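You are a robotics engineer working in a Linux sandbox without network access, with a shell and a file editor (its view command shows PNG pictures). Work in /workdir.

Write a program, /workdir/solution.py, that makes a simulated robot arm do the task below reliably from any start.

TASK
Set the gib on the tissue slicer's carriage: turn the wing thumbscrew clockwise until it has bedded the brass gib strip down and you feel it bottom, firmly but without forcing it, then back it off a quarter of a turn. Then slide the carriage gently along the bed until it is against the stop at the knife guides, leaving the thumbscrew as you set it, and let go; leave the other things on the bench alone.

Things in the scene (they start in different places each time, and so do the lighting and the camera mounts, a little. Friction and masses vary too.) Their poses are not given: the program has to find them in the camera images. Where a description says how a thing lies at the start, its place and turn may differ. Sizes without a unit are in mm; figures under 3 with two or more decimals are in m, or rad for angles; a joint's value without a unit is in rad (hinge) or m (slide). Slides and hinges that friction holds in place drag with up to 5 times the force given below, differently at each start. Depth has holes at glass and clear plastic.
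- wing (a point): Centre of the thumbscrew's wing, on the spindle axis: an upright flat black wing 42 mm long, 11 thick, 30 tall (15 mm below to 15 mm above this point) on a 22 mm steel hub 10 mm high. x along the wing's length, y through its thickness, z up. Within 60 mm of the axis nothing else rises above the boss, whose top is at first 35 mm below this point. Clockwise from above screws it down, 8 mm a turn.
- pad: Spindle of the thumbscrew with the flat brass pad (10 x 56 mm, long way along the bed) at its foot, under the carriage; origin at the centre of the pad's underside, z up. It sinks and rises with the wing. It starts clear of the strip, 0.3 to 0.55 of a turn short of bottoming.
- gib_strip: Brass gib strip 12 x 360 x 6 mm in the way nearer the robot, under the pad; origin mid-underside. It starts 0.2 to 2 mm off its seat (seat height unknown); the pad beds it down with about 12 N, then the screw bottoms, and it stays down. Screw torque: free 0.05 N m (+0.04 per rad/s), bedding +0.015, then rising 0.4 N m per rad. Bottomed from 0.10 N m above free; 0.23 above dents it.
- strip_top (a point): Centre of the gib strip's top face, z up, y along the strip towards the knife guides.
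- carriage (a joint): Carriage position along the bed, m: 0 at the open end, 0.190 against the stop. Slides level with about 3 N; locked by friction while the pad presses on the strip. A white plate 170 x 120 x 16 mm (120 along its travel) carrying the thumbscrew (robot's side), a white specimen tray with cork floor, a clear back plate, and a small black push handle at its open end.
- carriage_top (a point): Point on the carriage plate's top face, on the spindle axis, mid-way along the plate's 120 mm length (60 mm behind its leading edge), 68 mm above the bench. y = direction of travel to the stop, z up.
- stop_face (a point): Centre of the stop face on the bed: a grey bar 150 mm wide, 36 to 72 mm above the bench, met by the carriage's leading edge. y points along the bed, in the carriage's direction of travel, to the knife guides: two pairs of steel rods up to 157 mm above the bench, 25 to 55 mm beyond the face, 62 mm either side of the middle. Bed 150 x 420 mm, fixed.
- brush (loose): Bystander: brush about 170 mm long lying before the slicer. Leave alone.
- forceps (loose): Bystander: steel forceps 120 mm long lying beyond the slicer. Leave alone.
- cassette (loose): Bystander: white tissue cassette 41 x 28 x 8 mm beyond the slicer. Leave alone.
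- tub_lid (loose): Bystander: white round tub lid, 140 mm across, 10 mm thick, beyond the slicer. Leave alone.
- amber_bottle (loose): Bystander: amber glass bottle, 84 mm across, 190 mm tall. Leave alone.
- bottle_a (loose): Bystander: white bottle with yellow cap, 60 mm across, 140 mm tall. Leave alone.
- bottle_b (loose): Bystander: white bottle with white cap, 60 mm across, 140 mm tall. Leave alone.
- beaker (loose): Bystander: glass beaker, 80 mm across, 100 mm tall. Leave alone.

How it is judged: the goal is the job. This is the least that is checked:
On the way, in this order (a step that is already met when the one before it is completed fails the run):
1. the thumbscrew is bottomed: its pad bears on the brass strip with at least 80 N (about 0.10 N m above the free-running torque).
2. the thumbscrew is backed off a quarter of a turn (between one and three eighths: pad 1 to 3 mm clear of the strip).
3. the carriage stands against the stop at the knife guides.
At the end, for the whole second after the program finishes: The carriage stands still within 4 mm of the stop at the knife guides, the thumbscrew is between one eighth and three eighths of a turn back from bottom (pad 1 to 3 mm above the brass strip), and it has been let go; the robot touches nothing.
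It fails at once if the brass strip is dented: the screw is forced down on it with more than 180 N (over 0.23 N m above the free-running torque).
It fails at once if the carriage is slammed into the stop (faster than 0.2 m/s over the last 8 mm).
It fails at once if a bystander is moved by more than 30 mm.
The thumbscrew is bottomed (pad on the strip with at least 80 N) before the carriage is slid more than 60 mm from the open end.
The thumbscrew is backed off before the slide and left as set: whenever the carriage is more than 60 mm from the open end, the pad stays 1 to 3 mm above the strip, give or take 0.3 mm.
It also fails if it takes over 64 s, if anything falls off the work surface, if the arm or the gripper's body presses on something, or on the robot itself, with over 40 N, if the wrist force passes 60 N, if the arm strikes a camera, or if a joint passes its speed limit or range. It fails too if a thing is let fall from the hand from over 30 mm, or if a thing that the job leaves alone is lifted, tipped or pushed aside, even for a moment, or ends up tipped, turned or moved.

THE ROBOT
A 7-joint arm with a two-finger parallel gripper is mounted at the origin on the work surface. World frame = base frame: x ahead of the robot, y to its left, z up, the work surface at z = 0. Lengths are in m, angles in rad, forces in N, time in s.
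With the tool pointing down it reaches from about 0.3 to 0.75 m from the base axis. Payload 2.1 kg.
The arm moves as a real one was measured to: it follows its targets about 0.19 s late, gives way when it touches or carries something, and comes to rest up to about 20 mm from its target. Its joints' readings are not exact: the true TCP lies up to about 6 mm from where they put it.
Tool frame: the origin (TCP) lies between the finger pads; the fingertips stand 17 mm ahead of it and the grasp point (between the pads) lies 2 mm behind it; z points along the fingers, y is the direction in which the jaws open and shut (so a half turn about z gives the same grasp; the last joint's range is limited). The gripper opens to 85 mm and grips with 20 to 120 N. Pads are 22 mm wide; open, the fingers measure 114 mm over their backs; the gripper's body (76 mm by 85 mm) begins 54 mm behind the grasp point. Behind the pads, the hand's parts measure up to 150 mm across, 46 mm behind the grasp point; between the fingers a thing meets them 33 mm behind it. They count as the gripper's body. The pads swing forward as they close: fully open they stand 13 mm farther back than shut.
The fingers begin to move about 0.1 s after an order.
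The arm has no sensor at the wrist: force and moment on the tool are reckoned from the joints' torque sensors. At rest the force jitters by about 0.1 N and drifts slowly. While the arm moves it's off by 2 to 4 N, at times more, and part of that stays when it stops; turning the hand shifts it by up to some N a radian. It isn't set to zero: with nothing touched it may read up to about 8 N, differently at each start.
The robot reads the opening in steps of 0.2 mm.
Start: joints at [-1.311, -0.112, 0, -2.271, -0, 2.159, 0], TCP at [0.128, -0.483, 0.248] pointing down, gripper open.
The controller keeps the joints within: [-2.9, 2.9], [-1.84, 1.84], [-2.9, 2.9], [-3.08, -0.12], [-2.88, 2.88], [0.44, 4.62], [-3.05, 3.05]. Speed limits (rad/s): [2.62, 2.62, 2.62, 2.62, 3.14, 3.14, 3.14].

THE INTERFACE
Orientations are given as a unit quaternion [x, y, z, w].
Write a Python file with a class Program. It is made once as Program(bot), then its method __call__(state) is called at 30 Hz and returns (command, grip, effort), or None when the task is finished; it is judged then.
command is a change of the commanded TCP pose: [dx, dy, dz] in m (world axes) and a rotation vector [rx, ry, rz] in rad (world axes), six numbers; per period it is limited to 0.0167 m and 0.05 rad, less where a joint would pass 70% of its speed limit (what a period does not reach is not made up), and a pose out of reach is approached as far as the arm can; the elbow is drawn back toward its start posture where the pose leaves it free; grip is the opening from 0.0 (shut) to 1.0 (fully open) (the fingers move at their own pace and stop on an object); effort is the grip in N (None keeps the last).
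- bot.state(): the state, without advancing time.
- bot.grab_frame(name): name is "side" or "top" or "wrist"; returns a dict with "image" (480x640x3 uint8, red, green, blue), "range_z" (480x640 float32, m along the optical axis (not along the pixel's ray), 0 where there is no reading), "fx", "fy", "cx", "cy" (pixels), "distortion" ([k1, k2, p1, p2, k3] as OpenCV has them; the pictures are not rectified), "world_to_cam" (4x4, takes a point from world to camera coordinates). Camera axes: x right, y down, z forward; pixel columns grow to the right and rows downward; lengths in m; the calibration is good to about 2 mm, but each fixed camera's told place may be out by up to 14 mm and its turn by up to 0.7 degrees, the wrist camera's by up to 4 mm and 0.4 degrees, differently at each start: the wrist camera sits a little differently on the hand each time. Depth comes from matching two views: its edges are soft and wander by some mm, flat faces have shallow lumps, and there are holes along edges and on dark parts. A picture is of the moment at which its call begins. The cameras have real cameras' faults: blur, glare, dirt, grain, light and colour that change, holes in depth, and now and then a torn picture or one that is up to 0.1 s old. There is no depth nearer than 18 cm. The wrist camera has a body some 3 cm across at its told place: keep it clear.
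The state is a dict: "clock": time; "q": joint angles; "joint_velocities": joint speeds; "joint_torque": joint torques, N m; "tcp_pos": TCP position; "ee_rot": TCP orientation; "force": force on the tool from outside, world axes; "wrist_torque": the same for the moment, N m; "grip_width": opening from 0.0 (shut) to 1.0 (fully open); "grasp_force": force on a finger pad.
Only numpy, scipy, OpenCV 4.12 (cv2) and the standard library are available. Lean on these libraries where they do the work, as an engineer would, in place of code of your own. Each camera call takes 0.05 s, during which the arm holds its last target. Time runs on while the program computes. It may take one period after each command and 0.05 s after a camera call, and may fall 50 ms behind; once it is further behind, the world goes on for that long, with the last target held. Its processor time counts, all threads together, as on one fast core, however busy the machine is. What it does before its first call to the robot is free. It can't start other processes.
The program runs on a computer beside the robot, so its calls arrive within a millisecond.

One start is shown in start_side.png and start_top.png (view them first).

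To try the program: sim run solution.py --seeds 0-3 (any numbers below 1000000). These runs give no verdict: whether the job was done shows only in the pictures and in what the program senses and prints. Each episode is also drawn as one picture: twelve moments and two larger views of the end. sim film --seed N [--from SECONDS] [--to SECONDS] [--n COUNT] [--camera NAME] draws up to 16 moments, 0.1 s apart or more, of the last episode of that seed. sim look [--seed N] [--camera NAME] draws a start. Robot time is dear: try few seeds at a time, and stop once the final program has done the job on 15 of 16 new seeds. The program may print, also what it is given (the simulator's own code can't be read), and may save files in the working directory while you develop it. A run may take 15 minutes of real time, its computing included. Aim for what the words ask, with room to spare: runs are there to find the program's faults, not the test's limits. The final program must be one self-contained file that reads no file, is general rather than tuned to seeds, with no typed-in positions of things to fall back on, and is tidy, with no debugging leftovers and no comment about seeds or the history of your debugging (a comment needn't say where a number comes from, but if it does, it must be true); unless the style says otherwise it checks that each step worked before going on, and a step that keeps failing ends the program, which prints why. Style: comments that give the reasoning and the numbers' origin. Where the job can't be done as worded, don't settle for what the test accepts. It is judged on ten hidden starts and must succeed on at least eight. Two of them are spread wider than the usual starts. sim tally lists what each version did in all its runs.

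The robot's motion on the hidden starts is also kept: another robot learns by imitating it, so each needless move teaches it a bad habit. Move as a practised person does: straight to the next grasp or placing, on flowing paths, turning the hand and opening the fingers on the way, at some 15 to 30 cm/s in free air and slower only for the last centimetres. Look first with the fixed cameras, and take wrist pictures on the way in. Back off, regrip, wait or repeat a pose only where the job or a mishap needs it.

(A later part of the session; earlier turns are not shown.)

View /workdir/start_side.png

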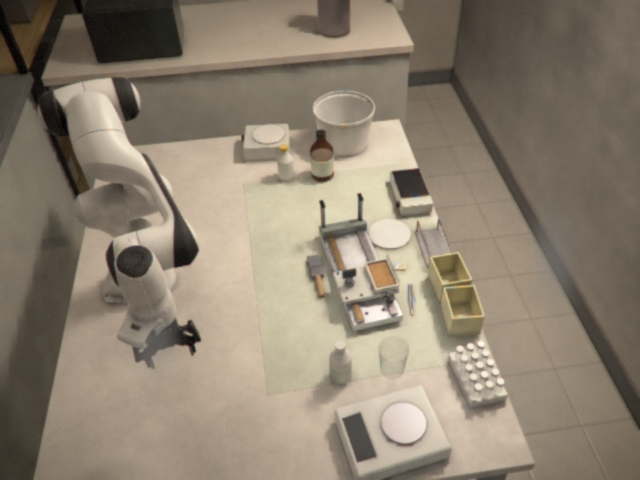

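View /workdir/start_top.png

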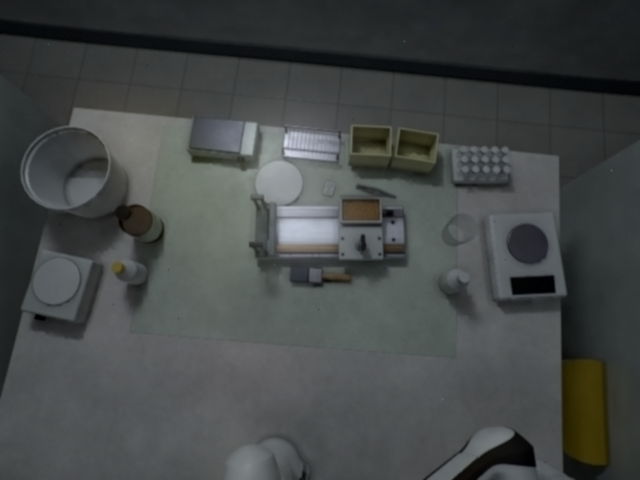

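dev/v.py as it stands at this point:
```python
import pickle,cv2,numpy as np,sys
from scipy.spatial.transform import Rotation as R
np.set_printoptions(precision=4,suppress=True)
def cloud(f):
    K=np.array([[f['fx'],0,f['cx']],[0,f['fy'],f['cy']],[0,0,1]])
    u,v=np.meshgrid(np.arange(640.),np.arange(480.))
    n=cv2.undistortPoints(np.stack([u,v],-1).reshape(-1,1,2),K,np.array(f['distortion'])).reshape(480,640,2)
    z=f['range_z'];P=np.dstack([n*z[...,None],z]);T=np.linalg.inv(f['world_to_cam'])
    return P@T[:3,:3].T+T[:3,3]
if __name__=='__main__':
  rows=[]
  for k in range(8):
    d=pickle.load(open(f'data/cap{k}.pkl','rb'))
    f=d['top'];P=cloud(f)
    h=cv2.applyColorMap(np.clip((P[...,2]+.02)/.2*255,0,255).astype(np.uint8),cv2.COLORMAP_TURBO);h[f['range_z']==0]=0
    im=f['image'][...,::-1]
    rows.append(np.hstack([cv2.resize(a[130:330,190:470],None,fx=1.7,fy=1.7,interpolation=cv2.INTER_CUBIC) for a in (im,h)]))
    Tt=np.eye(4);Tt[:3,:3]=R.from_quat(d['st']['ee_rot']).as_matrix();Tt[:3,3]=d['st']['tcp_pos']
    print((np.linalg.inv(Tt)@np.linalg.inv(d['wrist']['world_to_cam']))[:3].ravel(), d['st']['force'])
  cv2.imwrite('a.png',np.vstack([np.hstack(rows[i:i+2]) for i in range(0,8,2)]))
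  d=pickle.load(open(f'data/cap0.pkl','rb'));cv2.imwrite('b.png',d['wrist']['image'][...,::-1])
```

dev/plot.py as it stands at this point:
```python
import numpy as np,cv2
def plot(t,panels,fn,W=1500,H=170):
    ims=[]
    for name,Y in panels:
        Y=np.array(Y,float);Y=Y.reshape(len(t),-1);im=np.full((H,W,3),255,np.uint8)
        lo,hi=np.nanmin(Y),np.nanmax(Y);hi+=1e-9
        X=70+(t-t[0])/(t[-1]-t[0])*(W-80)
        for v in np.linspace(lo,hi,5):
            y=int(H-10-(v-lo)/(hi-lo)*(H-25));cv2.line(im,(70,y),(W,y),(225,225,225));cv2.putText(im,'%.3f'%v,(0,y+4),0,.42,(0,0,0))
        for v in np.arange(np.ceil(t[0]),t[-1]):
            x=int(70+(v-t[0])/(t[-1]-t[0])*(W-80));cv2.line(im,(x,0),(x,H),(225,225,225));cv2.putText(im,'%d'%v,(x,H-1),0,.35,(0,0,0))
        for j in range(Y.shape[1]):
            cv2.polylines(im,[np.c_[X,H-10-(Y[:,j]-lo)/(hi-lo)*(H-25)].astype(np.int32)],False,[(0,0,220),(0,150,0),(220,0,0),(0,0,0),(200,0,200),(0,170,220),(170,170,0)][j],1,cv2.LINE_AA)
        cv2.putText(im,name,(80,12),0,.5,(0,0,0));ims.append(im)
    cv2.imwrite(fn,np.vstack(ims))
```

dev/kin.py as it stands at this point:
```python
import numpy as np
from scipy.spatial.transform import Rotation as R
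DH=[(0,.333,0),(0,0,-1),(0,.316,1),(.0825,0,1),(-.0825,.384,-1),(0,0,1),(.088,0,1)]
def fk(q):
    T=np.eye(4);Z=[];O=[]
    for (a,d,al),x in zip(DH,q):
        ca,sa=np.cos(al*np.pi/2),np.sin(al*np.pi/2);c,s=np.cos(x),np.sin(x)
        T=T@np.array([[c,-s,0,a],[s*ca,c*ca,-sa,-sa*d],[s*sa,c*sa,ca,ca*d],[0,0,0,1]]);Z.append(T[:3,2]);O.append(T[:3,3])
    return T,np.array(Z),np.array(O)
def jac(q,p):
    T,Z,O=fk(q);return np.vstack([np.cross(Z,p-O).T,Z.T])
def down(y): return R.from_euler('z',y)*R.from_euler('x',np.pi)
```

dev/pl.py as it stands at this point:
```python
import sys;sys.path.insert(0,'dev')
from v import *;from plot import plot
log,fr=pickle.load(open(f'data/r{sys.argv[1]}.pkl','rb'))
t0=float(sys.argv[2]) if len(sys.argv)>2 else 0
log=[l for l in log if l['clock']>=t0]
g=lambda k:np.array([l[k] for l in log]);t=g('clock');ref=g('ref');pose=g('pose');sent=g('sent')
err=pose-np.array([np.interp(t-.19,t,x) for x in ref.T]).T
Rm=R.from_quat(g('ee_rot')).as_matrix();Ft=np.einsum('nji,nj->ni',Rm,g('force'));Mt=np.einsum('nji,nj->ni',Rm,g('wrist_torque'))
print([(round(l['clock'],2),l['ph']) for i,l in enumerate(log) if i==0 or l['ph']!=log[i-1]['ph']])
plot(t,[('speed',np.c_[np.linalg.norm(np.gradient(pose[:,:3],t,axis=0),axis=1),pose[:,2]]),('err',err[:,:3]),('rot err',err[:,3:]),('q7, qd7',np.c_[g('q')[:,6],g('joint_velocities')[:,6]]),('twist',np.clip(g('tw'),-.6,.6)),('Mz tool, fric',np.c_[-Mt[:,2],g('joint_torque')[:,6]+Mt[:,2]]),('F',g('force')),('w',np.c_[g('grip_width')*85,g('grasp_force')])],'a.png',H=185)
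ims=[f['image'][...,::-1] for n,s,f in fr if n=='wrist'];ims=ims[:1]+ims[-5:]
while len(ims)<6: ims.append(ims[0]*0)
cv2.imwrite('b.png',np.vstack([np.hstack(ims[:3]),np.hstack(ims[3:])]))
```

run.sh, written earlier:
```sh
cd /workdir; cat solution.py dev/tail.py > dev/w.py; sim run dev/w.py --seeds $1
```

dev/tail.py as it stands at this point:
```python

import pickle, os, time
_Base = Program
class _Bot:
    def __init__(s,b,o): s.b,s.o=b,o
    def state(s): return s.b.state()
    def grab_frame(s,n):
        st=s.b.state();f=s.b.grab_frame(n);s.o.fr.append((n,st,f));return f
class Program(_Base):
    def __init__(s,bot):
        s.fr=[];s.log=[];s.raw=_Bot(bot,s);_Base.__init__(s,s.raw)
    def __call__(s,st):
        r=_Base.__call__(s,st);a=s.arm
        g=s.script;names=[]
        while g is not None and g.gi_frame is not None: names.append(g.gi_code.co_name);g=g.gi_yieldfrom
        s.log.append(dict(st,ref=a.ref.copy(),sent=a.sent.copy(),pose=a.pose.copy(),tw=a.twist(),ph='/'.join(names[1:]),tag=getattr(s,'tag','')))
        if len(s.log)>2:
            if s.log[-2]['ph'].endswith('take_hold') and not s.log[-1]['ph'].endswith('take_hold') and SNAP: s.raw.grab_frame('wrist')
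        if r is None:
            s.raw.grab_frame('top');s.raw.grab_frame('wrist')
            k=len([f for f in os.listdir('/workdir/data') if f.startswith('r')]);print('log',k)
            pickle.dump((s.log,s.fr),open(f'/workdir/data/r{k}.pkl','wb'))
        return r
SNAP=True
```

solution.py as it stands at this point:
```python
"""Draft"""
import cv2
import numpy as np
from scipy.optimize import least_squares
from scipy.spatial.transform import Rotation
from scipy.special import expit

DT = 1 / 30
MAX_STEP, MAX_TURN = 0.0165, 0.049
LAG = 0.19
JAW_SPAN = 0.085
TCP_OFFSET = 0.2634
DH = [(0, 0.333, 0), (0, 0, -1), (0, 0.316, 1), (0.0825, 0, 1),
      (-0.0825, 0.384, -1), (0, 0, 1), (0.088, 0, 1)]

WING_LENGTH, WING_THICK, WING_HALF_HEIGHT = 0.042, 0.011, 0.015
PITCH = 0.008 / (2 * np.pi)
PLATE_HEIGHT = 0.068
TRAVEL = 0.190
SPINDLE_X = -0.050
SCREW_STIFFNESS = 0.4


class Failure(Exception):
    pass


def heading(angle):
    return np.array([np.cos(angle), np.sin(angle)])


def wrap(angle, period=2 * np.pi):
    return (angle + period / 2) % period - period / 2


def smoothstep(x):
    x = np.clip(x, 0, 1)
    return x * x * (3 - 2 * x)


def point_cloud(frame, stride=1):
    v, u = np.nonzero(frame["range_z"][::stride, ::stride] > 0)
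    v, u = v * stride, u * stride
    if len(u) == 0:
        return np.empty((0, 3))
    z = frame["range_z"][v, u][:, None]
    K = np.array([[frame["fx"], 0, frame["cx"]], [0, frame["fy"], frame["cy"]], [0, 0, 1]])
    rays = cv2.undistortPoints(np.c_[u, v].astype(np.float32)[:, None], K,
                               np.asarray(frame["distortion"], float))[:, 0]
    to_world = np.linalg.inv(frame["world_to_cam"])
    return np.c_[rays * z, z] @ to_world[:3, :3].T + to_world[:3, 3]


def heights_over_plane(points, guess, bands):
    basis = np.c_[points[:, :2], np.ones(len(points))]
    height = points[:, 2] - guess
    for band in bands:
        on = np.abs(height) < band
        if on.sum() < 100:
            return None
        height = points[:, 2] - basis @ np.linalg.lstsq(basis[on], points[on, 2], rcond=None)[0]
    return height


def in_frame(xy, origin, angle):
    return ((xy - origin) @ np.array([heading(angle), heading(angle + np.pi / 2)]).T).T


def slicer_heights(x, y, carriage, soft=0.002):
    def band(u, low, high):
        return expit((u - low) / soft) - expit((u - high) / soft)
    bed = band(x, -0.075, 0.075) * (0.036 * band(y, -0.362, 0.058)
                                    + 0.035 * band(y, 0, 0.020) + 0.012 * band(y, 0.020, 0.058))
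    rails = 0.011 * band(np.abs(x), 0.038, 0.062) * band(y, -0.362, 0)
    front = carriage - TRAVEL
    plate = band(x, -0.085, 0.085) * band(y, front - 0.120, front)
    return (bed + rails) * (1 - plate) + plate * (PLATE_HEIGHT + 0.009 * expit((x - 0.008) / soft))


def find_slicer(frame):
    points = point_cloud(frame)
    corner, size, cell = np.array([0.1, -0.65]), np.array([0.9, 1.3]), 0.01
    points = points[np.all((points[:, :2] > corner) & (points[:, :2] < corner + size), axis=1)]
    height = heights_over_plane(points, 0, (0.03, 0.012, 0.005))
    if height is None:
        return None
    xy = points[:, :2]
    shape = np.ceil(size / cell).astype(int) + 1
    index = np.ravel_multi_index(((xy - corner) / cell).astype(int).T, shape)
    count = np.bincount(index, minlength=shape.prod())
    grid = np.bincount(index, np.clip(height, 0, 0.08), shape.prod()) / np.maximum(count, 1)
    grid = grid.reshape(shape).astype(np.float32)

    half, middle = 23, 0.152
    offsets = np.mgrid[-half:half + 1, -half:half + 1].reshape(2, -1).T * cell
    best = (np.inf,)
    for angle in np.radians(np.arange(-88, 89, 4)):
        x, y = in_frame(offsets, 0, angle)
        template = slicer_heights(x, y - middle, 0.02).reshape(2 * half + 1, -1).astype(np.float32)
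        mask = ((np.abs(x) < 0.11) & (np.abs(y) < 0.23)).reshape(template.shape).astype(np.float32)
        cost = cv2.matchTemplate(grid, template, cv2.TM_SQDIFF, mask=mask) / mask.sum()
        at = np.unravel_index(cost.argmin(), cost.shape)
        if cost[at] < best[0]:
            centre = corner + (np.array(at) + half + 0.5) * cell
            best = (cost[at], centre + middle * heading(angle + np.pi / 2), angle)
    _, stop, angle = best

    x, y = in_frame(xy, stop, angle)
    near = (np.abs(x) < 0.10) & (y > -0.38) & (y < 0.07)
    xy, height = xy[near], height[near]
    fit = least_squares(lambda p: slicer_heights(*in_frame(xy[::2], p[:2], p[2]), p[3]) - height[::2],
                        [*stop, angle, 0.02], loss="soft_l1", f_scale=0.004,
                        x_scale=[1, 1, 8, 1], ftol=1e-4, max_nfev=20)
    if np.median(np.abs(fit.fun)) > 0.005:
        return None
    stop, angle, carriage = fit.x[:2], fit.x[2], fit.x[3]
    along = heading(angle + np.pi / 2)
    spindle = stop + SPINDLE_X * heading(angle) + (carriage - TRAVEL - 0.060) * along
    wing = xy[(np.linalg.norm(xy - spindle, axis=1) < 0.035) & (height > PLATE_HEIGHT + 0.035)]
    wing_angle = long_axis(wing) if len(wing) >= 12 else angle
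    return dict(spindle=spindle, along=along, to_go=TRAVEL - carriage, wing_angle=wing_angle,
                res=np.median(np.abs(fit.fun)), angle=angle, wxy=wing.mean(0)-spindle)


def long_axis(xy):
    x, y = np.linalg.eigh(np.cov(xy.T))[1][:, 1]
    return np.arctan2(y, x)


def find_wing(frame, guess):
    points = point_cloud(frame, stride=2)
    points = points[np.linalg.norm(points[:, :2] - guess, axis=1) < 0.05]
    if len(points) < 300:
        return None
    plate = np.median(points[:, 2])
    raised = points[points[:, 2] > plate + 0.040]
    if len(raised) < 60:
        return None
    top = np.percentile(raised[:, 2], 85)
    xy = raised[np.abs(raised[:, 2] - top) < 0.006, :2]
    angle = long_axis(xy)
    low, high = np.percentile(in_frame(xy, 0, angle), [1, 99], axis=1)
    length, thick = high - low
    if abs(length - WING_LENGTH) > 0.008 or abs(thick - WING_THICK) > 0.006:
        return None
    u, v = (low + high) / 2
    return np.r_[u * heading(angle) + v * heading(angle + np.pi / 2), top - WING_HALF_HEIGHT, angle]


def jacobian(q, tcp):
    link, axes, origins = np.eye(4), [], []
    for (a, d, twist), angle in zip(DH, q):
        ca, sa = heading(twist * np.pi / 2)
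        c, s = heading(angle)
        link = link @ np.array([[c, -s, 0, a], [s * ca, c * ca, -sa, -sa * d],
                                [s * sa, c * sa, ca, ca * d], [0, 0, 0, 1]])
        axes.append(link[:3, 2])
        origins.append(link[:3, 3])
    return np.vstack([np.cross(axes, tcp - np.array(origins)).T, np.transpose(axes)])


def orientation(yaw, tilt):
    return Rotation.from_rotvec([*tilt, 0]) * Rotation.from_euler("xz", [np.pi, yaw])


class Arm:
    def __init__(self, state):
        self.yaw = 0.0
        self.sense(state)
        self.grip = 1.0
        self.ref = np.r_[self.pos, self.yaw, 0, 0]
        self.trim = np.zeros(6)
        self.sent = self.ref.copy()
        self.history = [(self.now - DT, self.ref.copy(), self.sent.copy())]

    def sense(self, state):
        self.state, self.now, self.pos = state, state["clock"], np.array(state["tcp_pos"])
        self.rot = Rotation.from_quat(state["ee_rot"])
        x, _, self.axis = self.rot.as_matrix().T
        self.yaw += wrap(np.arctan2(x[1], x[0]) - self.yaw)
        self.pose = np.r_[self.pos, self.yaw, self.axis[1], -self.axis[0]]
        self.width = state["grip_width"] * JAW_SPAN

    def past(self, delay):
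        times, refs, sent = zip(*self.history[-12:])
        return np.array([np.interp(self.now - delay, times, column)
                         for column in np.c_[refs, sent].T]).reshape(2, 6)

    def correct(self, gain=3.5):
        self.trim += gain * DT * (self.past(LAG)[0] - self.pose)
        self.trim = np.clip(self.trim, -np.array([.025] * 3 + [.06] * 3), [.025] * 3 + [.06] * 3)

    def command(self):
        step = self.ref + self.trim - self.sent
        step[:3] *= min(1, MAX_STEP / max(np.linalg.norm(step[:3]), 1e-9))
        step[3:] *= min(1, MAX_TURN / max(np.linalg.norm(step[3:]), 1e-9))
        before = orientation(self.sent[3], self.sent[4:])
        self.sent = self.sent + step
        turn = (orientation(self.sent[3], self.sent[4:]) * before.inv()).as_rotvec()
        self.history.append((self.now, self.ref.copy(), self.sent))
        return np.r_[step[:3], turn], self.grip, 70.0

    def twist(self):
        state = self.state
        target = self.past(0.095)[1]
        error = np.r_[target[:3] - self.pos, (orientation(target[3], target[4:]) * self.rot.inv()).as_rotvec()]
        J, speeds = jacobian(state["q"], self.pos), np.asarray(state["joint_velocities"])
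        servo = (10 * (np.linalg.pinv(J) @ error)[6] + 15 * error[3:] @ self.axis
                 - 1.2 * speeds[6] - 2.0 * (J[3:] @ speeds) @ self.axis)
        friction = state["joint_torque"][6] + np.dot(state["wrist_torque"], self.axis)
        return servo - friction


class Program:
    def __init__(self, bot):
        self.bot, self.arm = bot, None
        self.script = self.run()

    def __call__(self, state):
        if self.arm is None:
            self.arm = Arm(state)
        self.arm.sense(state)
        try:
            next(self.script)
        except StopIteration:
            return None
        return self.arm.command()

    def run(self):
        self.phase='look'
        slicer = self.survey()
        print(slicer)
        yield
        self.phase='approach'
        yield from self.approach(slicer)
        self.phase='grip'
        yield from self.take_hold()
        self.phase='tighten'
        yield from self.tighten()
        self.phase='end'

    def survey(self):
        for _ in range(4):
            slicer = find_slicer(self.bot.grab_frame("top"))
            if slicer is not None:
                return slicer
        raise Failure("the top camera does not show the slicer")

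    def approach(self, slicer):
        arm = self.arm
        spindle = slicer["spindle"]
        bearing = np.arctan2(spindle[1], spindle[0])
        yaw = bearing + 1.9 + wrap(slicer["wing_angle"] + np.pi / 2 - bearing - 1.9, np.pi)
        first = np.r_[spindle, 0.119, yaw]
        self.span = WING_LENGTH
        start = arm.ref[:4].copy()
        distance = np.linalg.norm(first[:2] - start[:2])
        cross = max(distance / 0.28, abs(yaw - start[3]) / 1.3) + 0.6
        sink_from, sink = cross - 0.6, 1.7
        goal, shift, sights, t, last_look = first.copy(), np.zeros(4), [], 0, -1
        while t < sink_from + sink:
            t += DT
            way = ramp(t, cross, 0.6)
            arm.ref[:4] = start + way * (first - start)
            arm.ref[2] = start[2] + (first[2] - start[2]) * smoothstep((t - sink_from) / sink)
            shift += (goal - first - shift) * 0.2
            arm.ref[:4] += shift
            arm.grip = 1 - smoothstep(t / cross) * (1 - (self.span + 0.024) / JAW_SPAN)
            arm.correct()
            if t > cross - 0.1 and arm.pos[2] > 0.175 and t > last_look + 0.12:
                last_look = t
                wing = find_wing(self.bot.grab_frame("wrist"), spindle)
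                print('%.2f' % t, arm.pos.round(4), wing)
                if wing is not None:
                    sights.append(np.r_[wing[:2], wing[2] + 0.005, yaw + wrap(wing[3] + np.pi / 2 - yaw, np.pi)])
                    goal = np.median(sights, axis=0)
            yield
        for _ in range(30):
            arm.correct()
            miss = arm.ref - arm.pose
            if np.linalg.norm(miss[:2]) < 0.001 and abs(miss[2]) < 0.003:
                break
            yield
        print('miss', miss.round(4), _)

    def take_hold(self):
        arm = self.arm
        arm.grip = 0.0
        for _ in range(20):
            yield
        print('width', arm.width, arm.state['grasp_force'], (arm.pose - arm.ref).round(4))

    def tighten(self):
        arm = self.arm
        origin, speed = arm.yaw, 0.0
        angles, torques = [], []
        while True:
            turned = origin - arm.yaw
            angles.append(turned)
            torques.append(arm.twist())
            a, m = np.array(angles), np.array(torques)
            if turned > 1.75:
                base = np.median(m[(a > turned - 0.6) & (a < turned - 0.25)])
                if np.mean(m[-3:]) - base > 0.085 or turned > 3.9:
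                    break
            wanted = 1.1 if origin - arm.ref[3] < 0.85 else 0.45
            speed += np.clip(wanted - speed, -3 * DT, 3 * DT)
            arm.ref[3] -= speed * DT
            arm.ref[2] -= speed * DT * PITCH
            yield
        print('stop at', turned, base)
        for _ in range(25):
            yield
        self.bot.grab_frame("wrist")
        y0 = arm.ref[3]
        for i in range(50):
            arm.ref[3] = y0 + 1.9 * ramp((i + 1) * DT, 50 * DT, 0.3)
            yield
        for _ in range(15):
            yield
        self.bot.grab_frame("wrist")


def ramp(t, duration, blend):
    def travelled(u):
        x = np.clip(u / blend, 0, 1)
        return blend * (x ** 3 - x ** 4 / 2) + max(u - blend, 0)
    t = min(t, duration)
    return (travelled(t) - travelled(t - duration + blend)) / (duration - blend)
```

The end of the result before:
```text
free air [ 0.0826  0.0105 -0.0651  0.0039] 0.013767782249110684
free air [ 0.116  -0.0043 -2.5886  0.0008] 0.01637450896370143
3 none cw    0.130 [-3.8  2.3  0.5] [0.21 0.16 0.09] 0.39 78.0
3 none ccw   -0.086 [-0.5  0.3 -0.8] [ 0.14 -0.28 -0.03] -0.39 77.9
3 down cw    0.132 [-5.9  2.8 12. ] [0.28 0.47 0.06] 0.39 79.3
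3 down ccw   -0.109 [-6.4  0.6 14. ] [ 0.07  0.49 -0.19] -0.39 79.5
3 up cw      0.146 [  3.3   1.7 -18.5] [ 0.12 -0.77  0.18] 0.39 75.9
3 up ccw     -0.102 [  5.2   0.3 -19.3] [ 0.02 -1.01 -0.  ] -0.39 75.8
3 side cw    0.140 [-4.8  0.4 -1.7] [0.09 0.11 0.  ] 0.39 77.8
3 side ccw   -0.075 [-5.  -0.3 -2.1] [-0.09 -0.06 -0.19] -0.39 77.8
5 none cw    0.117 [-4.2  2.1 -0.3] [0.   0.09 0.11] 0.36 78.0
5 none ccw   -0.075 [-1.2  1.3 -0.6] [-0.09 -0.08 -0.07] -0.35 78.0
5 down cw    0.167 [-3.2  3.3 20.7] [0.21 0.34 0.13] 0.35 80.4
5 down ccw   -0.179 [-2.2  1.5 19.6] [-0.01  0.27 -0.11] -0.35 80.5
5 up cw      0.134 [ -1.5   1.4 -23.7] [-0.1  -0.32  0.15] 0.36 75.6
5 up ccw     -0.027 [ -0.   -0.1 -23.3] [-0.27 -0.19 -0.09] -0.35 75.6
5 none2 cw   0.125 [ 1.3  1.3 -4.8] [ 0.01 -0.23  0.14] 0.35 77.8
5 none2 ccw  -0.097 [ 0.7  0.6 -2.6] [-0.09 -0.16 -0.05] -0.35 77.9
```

```bash
cd /workdir; cat > dev/ex.py <<'E'
import sys;sys.path.insert(0,'dev');sys.path.insert(0,'.')
from v import *;from plot import plot;from kin import *
import solution as S
def pose(q):
    T=fk(q)[0];return T[:3,3]+.2634*T[:3,2],R.from_matrix(T[:3,:3])
def exact(log,delay=.095):
    g=lambda k:np.array([l[k] for l in log]);t=g('clock');sent=g('sent').copy()
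    p0,r0=pose([-1.311, -0.112, 0, -2.271, -0, 2.159, 0]);sent[:,:3]+=p0-sent[0,:3];sent[:,3]+=-1.311-sent[0,3]
    c=np.array([np.interp(t-delay,t,x) for x in sent.T]).T;out=[]
    for l,ci in zip(log,c):
        q=l['q'].copy();ro=S.orientation(ci[3],ci[4:])
        for _ in range(3):
            p,r=pose(q);q=q+np.linalg.pinv(jac(q,p))@np.r_[ci[:3]-p,(ro*r.inv()).as_rotvec()]
        J=jac(l['q'],l['tcp_pos']);z=J[3:,6];e=q-l['q'];qd=l['joint_velocities']
        lin=z@J[3:]@e;cart=z@(ro*R.from_quat(l['ee_rot']).inv()).as_rotvec()
        rest=10*e[6]-1.3*qd[6]-2*z@J[3:]@qd-(l['joint_torque'][6]+l['wrist_torque']@z)
        out.append((rest+15*lin,rest+15*cart))
    return np.array(out)
if __name__=='__main__':
  for k in(3,5,4):
    log,fr=pickle.load(open(f'data/r{k}.pkl','rb'));TW=exact(log);z0=np.mean([l['force'][2] for l in log if 'approach' in l['ph']][-15:])
    s=np.array(['tighten' in l['ph'] for l in log]);TW=TW[s];log=[l for l,x in zip(log,s) if x]
    g=lambda k:np.array([l[k] for l in log]);tag=g('tag');a=g('pose')[0,3]-g('pose')[:,3];up=z0-g('force')[:,2];t=g('clock')
    if k!=4:
      for n in('none','down','up','side','none2'):
        if n+' cw' not in tag: continue
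        r=np.array([TW[(tag==n+d)&(a>.15)&(a<.4)].mean(0) for d in(' cw',' ccw')]);print(k,n,'up %.1f'%up[tag==n+' ccw'].mean(),'fric',(r[0]-r[1])/2,'mid',r.mean(0))
    else:
      for j in(0,1):
       for d in('cw','ccw'):
        m=(tag==d)&(t>t[tag==d][0]+1.);A=np.c_[up,abs(up),np.ones(len(t)),np.sin(a),np.cos(a),up*np.sin(a-1.2),up*(np.cos(a-1.2)-.6)]
        c=np.linalg.lstsq(A[m],TW[m,j],rcond=None)[0];print(j,d,c*1e3,(TW[:,j]-A@c)[m].std())
E
python3 dev/ex.py
```

```text
3 none up 0.4 fric [0.0767 0.0768] mid [-0.0244 -0.0236]
3 down up -14.3 fric [0.0885 0.0882] mid [-0.0244 -0.0258]
3 up up 18.8 fric [0.0942 0.0943] mid [-0.02   -0.0189]
3 side up 1.8 fric [0.0771 0.0771] mid [-0.0087 -0.0081]
5 none up 0.3 fric [0.0733 0.0728] mid [-0.022  -0.0217]
5 down up -20.0 fric [0.1075 0.1074] mid [-0.0463 -0.044 ]
5 up up 22.7 fric [0.0987 0.0967] mid [0.013  0.0156]
5 none2 up 3.5 fric [0.0713 0.0718] mid [-0.0257 -0.0244]
0 cw [ 1.0845  1.1899 34.0666 -1.4327 -0.8562  0.7394  0.016 ] 0.016069683831754042
0 ccw [  1.61    -1.0255 -85.9273 -13.3257  -9.6036   0.7319  -0.3355] 0.014812284169688699
1 cw [ 1.3099  1.1243 35.8159 -2.2468 -2.1692  0.8872 -0.2666] 0.015763195280059872
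1 ccw [  1.9659  -1.0788 -83.9001 -13.5444 -10.6067   0.916   -0.3233] 0.014504353797223292
```

```bash
cd /workdir; python3 - <<'E'
s=open('solution.py').read()
head=s[:s.index('def find_wing')]
tail='''def find_wing(frame, guess):
    points = point_cloud(frame, stride=2)
    points = points[(np.linalg.norm(points[:, :2] - guess, axis=1) < 0.07)
                    & (np.abs(points[:, 2] - WING_HEIGHT - WING_HALF_HEIGHT) < 0.025)]
    if len(points) < 60:
        return None
    top = np.percentile(points[:, 2], 85)
    xy = points[np.abs(points[:, 2] - top) < 0.006, :2]
    xy = xy[np.linalg.norm(xy - np.median(xy, axis=0), axis=1) < 0.035]
    if len(xy) < 40:
        return None
    angle = long_axis(xy)
    low, high = np.percentile(in_frame(xy, 0, angle), [1, 99], axis=1)
    length, thick = high - low
    if abs(length - WING_LENGTH) > 0.006 or abs(thick - WING_THICK) > 0.005:
        return None
    u, v = (low + high) / 2
    return np.r_[u * heading(angle) + v * heading(angle + np.pi / 2), top - WING_HALF_HEIGHT, angle]


def kinematics(q):
    link, axes, origins = np.eye(4), [], []
    for (a, d, twist), angle in zip(DH, q):
        ca, sa = heading(twist * np.pi / 2)
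        c, s = heading(angle)
        link = link @ np.array([[c, -s, 0, a], [s * ca, c * ca, -sa, -sa * d],
                                [s * sa, c * sa, ca, ca * d], [0, 0, 0, 1]])
        axes.append(link[:3, 2])
        origins.append(link[:3, 3])
    tcp = origins[-1] + TCP_OFFSET * axes[-1]
    jacobian = np.vstack([np.cross(axes, tcp - np.array(origins)).T, np.transpose(axes)])
    return tcp, Rotation.from_matrix(link[:3, :3]), jacobian


def orientation(pose):
    return Rotation.from_rotvec([*pose[4:], 0]) * Rotation.from_euler("xz", [np.pi, pose[3]])


ALL, TILT, ANGLES = np.ones(6), np.array([0, 0, 0, 0, 1, 1]), np.array([0, 0, 0, 1, 1, 1])


class Arm:
    def __init__(self, state):
        self.yaw = 0.0
        self.sense(state)
        self.grip = 1.0
        self.ref = np.r_[self.pos, self.yaw, 0, 0]
        self.trim, self.error = np.zeros(6), np.zeros(6)
        self.sent = self.ref.copy()
        self.history = [(self.now - DT, self.ref.copy(), self.sent)]

    def sense(self, state):
        self.state, self.now, self.pos = state, state["clock"], np.array(state["tcp_pos"])
        self.rot = Rotation.from_quat(state["ee_rot"])
        x, _, self.axis = self.rot.as_matrix().T
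        self.yaw += wrap(np.arctan2(x[1], x[0]) - self.yaw)
        self.pose = np.r_[self.pos, self.yaw, self.axis[1], -self.axis[0]]
        self.width = state["grip_width"] * JAW_SPAN

    def past(self, delay):
        times, refs, sent = zip(*self.history[-15:])
        return np.array([np.interp(self.now - delay, times, column)
                         for column in np.c_[refs, sent].T]).reshape(2, 6)

    def correct(self, axes=ALL):
        error = (self.past(LAG - 0.07)[0] + self.past(LAG + 0.07)[0]) / 2 - self.pose
        self.trim += axes * (4.5 * DT * error + 0.6 * (error - self.error))
        self.trim = np.clip(self.trim, -TRIM_LIMIT, TRIM_LIMIT)
        self.error = error

    def command(self):
        step = self.ref + self.trim - self.sent
        step[:3] *= min(1, MAX_STEP / max(np.linalg.norm(step[:3]), 1e-9))
        step[3:] *= min(1, MAX_TURN / max(np.linalg.norm(step[3:]), 1e-9))
        turn = (orientation(self.sent + step) * orientation(self.sent).inv()).as_rotvec()
        self.sent = self.sent + step
        self.history.append((self.now, self.ref.copy(), self.sent))
        return np.r_[step[:3], turn], self.grip, GRIP_FORCE

    def twist(self):
        state = self.state
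        q, speeds = np.array(state["q"]), np.array(state["joint_velocities"])
        target = self.past(0.095)[1]
        wanted, q_target = orientation(target), q.copy()
        for _ in range(3):
            tcp, rot, jacobian = kinematics(q_target)
            q_target += np.linalg.pinv(jacobian) @ np.r_[target[:3] - tcp, (wanted * rot.inv()).as_rotvec()]
        spin = self.axis @ kinematics(q)[2][3:] @ speeds
        servo = (10 * (q_target - q)[6] - 1.3 * speeds[6]
                 + 15 * (wanted * self.rot.inv()).as_rotvec() @ self.axis - 2.0 * spin)
        friction = state["joint_torque"][6] + np.dot(state["wrist_torque"], self.axis)
        return servo - friction - 0.04 * spin


class Program:
    def __init__(self, bot):
        self.bot, self.arm = bot, None
        self.script = self.run()

    def __call__(self, state):
        if self.arm is None:
            self.arm = Arm(state)
        self.arm.sense(state)
        try:
            next(self.script)
        except StopIteration:
            return None
        return self.arm.command()

    def run(self):
        slicer = self.survey()
        yield
        yield from self.approach(slicer)
        yield from self.take_hold()
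        start = self.arm.pos.copy()
        bottom = yield from self.tighten()
        yield from self.back_off(bottom)
        yield from self.slide(slicer, start)
        yield from self.let_go()

    def survey(self):
        for _ in range(4):
            slicer = find_slicer(self.bot.grab_frame("top"))
            if slicer is not None:
                return slicer
        raise Failure("the top camera does not show the slicer")

    def approach(self, slicer):
        arm = self.arm
        spindle = slicer["spindle"]
        bearing = np.arctan2(spindle[1], spindle[0])
        yaw = bearing + 1.9 + wrap(slicer["wing_angle"] + np.pi / 2 - bearing - 1.9, np.pi)
        first = np.r_[spindle, WING_HEIGHT + GRASP_RISE, yaw]
        self.span = WING_LENGTH
        start, began = arm.ref[:4].copy(), arm.now
        cross = max(np.linalg.norm(first[:2] - start[:2]) / 0.28, abs(yaw - start[3]) / 1.3 + 0.2) + 0.6
        sink_from, sink = cross - 0.55, 1.5
        goal, shift, sights, t, looked = first, np.zeros(4), [], 0, -1
        while t < sink_from + sink:
            t = arm.now - began + DT
            across = ramp(t, cross, 0.6)
            way = np.array([across, across, ramp(t - sink_from, sink, 0.7), ramp(t, cross - 0.2, 0.6)])
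            shift += (goal - first - shift) * 0.25
            arm.ref[:4] = start + way * (first - start) + shift
            arm.grip = 1 - across * (1 - (self.span + CLEARANCE) / JAW_SPAN)
            arm.correct()
            if t > cross - 0.25 and arm.pos[2] > 0.175 and t > looked + 0.2:
                looked = t
                wing = find_wing(self.bot.grab_frame("wrist"), spindle)
                print('%.2f' % t, arm.pos.round(4), wing if wing is None else wing.round(4))
                if wing is not None:
                    sights.append(np.r_[wing[:2], wing[2] + GRASP_RISE, yaw + wrap(wing[3] + np.pi / 2 - yaw, np.pi)])
                    goal = np.median(sights, axis=0)
            yield

    def take_hold(self):
        arm = self.arm
        for _ in range(30):
            arm.grip = max(arm.grip - 0.06 * DT / JAW_SPAN, 0)
            if arm.width > self.span + 0.008:
                arm.correct(np.array([1, 1, 0, 1, 1, 1]))
                miss = arm.pose - arm.ref
            yield
            if arm.state["grasp_force"] > 0.6 * GRIP_FORCE:
                break
        arm.grip = 0.0
        print('width %.4f' % arm.width, 'miss', miss.round(4), (arm.pose - arm.ref).round(4))
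        arm.ref[:3] = arm.pos

    def turn(self, speed, wanted):
        speed += np.clip(wanted - speed, -3 * DT, 3 * DT)
        self.arm.ref[2:4] -= speed * DT * np.array([PITCH, 1])
        return speed

    def tighten(self):
        arm = self.arm
        origin, speed = arm.yaw, 0.0
        angles, torques = [], []
        while True:
            turned = origin - arm.yaw
            angles.append(turned)
            torques.append(arm.twist())
            a, m = np.array(angles), np.array(torques)
            wanted = 1.1 if turned < 1.0 else 0.35
            if turned > 1.6:
                base = np.median(m[(a > turned - 0.35) & (a < turned - 0.15)])
                rise = np.mean(m[-3:]) - base
                if rise > 0.04:
                    wanted = 0.1
                if rise > 0.16 or turned > 3.9:
                    break
            speed = self.turn(speed, wanted)
            yield
        print('stop at', turned, base)
        for _ in range(12):
            yield
        return arm.yaw + 0.14

    def back_off(self, bottom):
        arm = self.arm
        speed = 0
        while arm.yaw < bottom + 0.2:
            speed = self.turn(speed, -0.15)
            yield
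        while arm.yaw < bottom + np.pi / 2 - 0.23 * abs(speed) - speed ** 2 / 6:
            speed = self.turn(speed, -1.2)
            yield
        while speed < 0:
            speed = self.turn(speed, 0)
            yield

    def slide(self, slicer, start):
        arm = self.arm
        along = np.r_[slicer["along"], 0]
        speed, track = 0.0, []
        lead = (arm.ref[:3] - arm.pos) @ along
        while True:
            left = slicer["to_go"] - (arm.pos - start) @ along
            track.append(left)
            wanted = np.clip(2.0 * (left - 0.012), 0.03, 0.12)
            speed += np.clip(wanted - speed, -0.4 * DT, 0.4 * DT)
            arm.ref[:3] += speed * DT * along
            arm.correct(TILT)
            if left < 0.02 and track[-10] - left < 0.001:
                break
            if (arm.ref[:3] - arm.pos) @ along > 0.09:
                print('jam')
                break
            yield
        print('left', left, 'lead', (arm.ref[:3] - arm.pos) @ along)
        first = arm.ref[:3].copy()
        last = first - ((first - arm.pos) @ along - 0.004) * along
        for i in range(10):
            arm.ref[:3] = first + ramp(i + 1, 10, 4) * (last - first)
            arm.correct(TILT)
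            yield

    def let_go(self):
        arm = self.arm
        held = arm.pose.copy()
        arm.grip = (self.span + CLEARANCE) / JAW_SPAN
        while arm.width < self.span + CLEARANCE / 2:
            yield
        z = arm.ref[2]
        for i in range(30):
            arm.ref[2] = z + 0.08 * ramp(i + 1, 22, 10)
            yield
        wing = find_wing(self.bot.grab_frame("wrist"), held[:2])
        if wing is not None:
            print('after', (wing[:2] - held[:2]).round(4), wrap(wing[3] + np.pi / 2 - held[3], np.pi))


def ramp(t, duration, blend):
    def travelled(u):
        x = np.clip(u / blend, 0, 1)
        return blend * (x ** 3 - x ** 4 / 2) + max(u - blend, 0)
    t = min(t, duration)
    return (travelled(t) - travelled(t - duration + blend)) / (duration - blend)
'''
head=head.replace("SCREW_STIFFNESS = 0.4","WING_HEIGHT = 0.119\nGRASP_RISE = 0.005\nCLEARANCE = 0.024\nGRIP_FORCE = 70.0\nTRIM_LIMIT = np.array([0.025] * 3 + [0.08] * 3)")
open('solution.py','w').write(head+tail)
E
sed -i 's/^SNAP=True/SNAP=False/' dev/tail.py
python3 - <<'E'
s=open('/workdir/dev/tail.py').read()
s=s.replace("k=len([f for f in os.listdir('/workdir/data') if f.startswith('r')]);print('log',k)","k='%d'%(abs(s.log[0]['force'][0])*1e4);print('log',k)")
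open('/workdir/dev/tail.py','w').write(s)
E
mkdir -p data/old; mv data/r*.pkl data/old; bash dev/run.sh 2-3
```

```text
seed 2: ran (22.02 s, 0.12 s of it while the program computed)
  peaks (forces smoothed over 0.04 s; joint_speed as a share of its limit): {'wrist_N': 12.29, 'joint_speed': 0.38}
  printed:
    2.53 [ 0.4415 -0.1326  0.242 ] [ 0.4531 -0.1109  0.117   2.8785]
    2.75 [ 0.461  -0.1106  0.2327] [ 0.4536 -0.111   0.117   2.8627]
    2.97 [ 0.4639 -0.1082  0.2148] [ 0.4531 -0.1106  0.1169  2.8664]
    3.18 [ 0.4547 -0.1106  0.1784] [ 0.4531 -0.1099  0.1169  2.867 ]
    width 0.0410 miss [ 0.0016 -0.0002 -0.0026  0.0008  0.001   0.0008] [-0.     -0.     -0.0022  0.0005  0.0003  0.0024]
    stop at 3.281961824051518 0.09060949664967978
    left -0.00028125489129940395 lead 0.025986617392714455
    after [ 0.0022 -0.0004] -0.004131504171400735
    log 1801
seed 3: ran (21.29 s, 0.12 s of it while the program computed)
  peaks (forces smoothed over 0.04 s; joint_speed as a share of its limit): {'wrist_N': 20.59, 'joint_speed': 0.38}
  printed:
    2.87 [ 0.4548 -0.154   0.2405] [ 0.4735 -0.1332  0.1196 -3.0652]
    3.08 [ 0.4688 -0.1374  0.2364] [ 0.4739 -0.1326  0.1195 -3.0462]
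    3.30 [ 0.4759 -0.1358  0.2174] [ 0.474  -0.133   0.1194 -3.0694]
    3.52 [ 0.4773 -0.1328  0.1784] [ 0.4733 -0.1324  0.1193 -3.0712]
    width 0.0410 miss [ 0.0012  0.0007 -0.001   0.0004 -0.      0.0002] [-0.0005 -0.0004 -0.0011 -0.0021 -0.0005  0.0021]
    stop at 2.82545064811613 0.061519325835888795
    left -0.004459579392925683 lead 0.04681442513480904
    after [0.0021 0.0001] -0.00013851488368210596
    log 13581
seed 2 drawn, picture: /workdir/pics/film_17_2.png
seed 3 drawn, picture: /workdir/pics/film_17_3.png
2 run
```

```bash
cd /workdir; python3 dev/pl.py 13581; cat > dev/loops.py <<'E'
import sys;sys.path.insert(0,'dev')
from v import *
from scipy.optimize import least_squares
ims=[]
for k in sys.argv[1:]:
    log,fr=pickle.load(open(f'data/r{k}.pkl','rb'));log=[l for l in log if 'tighten' in l['ph'] or 'back_off' in l['ph']]
    g=lambda k:np.array([l[k] for l in log]);a=g('pose')[0,3]-g('pose')[:,3];tw=g('tw');w=g('joint_velocities')[:,6];i=a.argmax();n=np.arange(len(a))
    m=(n<i)&(a>a[i]-.28)&(w>.02)
    f=least_squares(lambda p:p[0]+p[1]*np.maximum(a[m]-p[2],0)-tw[m],[.1,1.4,a[i]-.13]).x
    m=(n>i)&(a>a[i]-.4)&(w<-.05);A=np.c_[np.ones(m.sum()),np.maximum(a[m]-f[2],0)];c=np.linalg.lstsq(A,tw[m],rcond=None)[0]
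    ke=(f[1]+c[1])/2;free=np.median(tw[(n<i)&(a>.1)&(a<.3)])
    print(k,'knee %.2f past %.3f free %.3f base %.3f back %.3f load %.2f unload %.2f elastic %.2f c %.2f mm  F-Fbed %.0f rise %.3f'%(f[2],a[i]-f[2],free,f[0],c[0],f[1],c[1],ke,(f[1]-ke)/ke*1.273,ke*(a[i]-f[2])/1.273e-3,f[1]*(a[i]-f[2])))
    im=np.full((300,950,3),255,np.uint8);X=lambda a_:np.int32(30+a_*250);Y=lambda m:np.int32(210-m*550)
    for v in np.arange(-.15,.41,.05):cv2.line(im,(0,Y(v)),(1500,Y(v)),(220,220,220));cv2.putText(im,'%.2f'%v,(0,Y(v)),0,.35,(0,0,0))
    cv2.putText(im,k,(100,15),0,.5,(0,0,0));cv2.polylines(im,[np.c_[X(a),Y(tw)]],False,(150,0,0),1,cv2.LINE_AA);ims.append(im)
if len(ims)%2:ims.append(ims[0]*0)
cv2.imwrite('c.png',np.vstack([np.hstack(ims[i:i+2]) for i in range(0,len(ims),2)]))
E
python3 dev/loops.py 1801 13581
```

View /workdir/a.png

View /workdir/pics/film_17_3.png

```text
[(0.0, ''), (0.21, 'approach'), (4.28, 'take_hold'), (4.81, 'tighten'), (11.11, 'back_off'), (15.38, 'slide'), (18.61, 'let_go'), (19.84, '')]
1801 knee 3.15 past 0.149 free 0.096 base 0.092 back -0.059 load 1.27 unload 0.33 elastic 0.80 c 0.74 mm  F-Fbed 94 rise 0.189
13581 knee 2.70 past 0.146 free 0.119 base 0.059 back -0.093 load 1.37 unload 0.32 elastic 0.85 c 0.79 mm  F-Fbed 97 rise 0.199
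```

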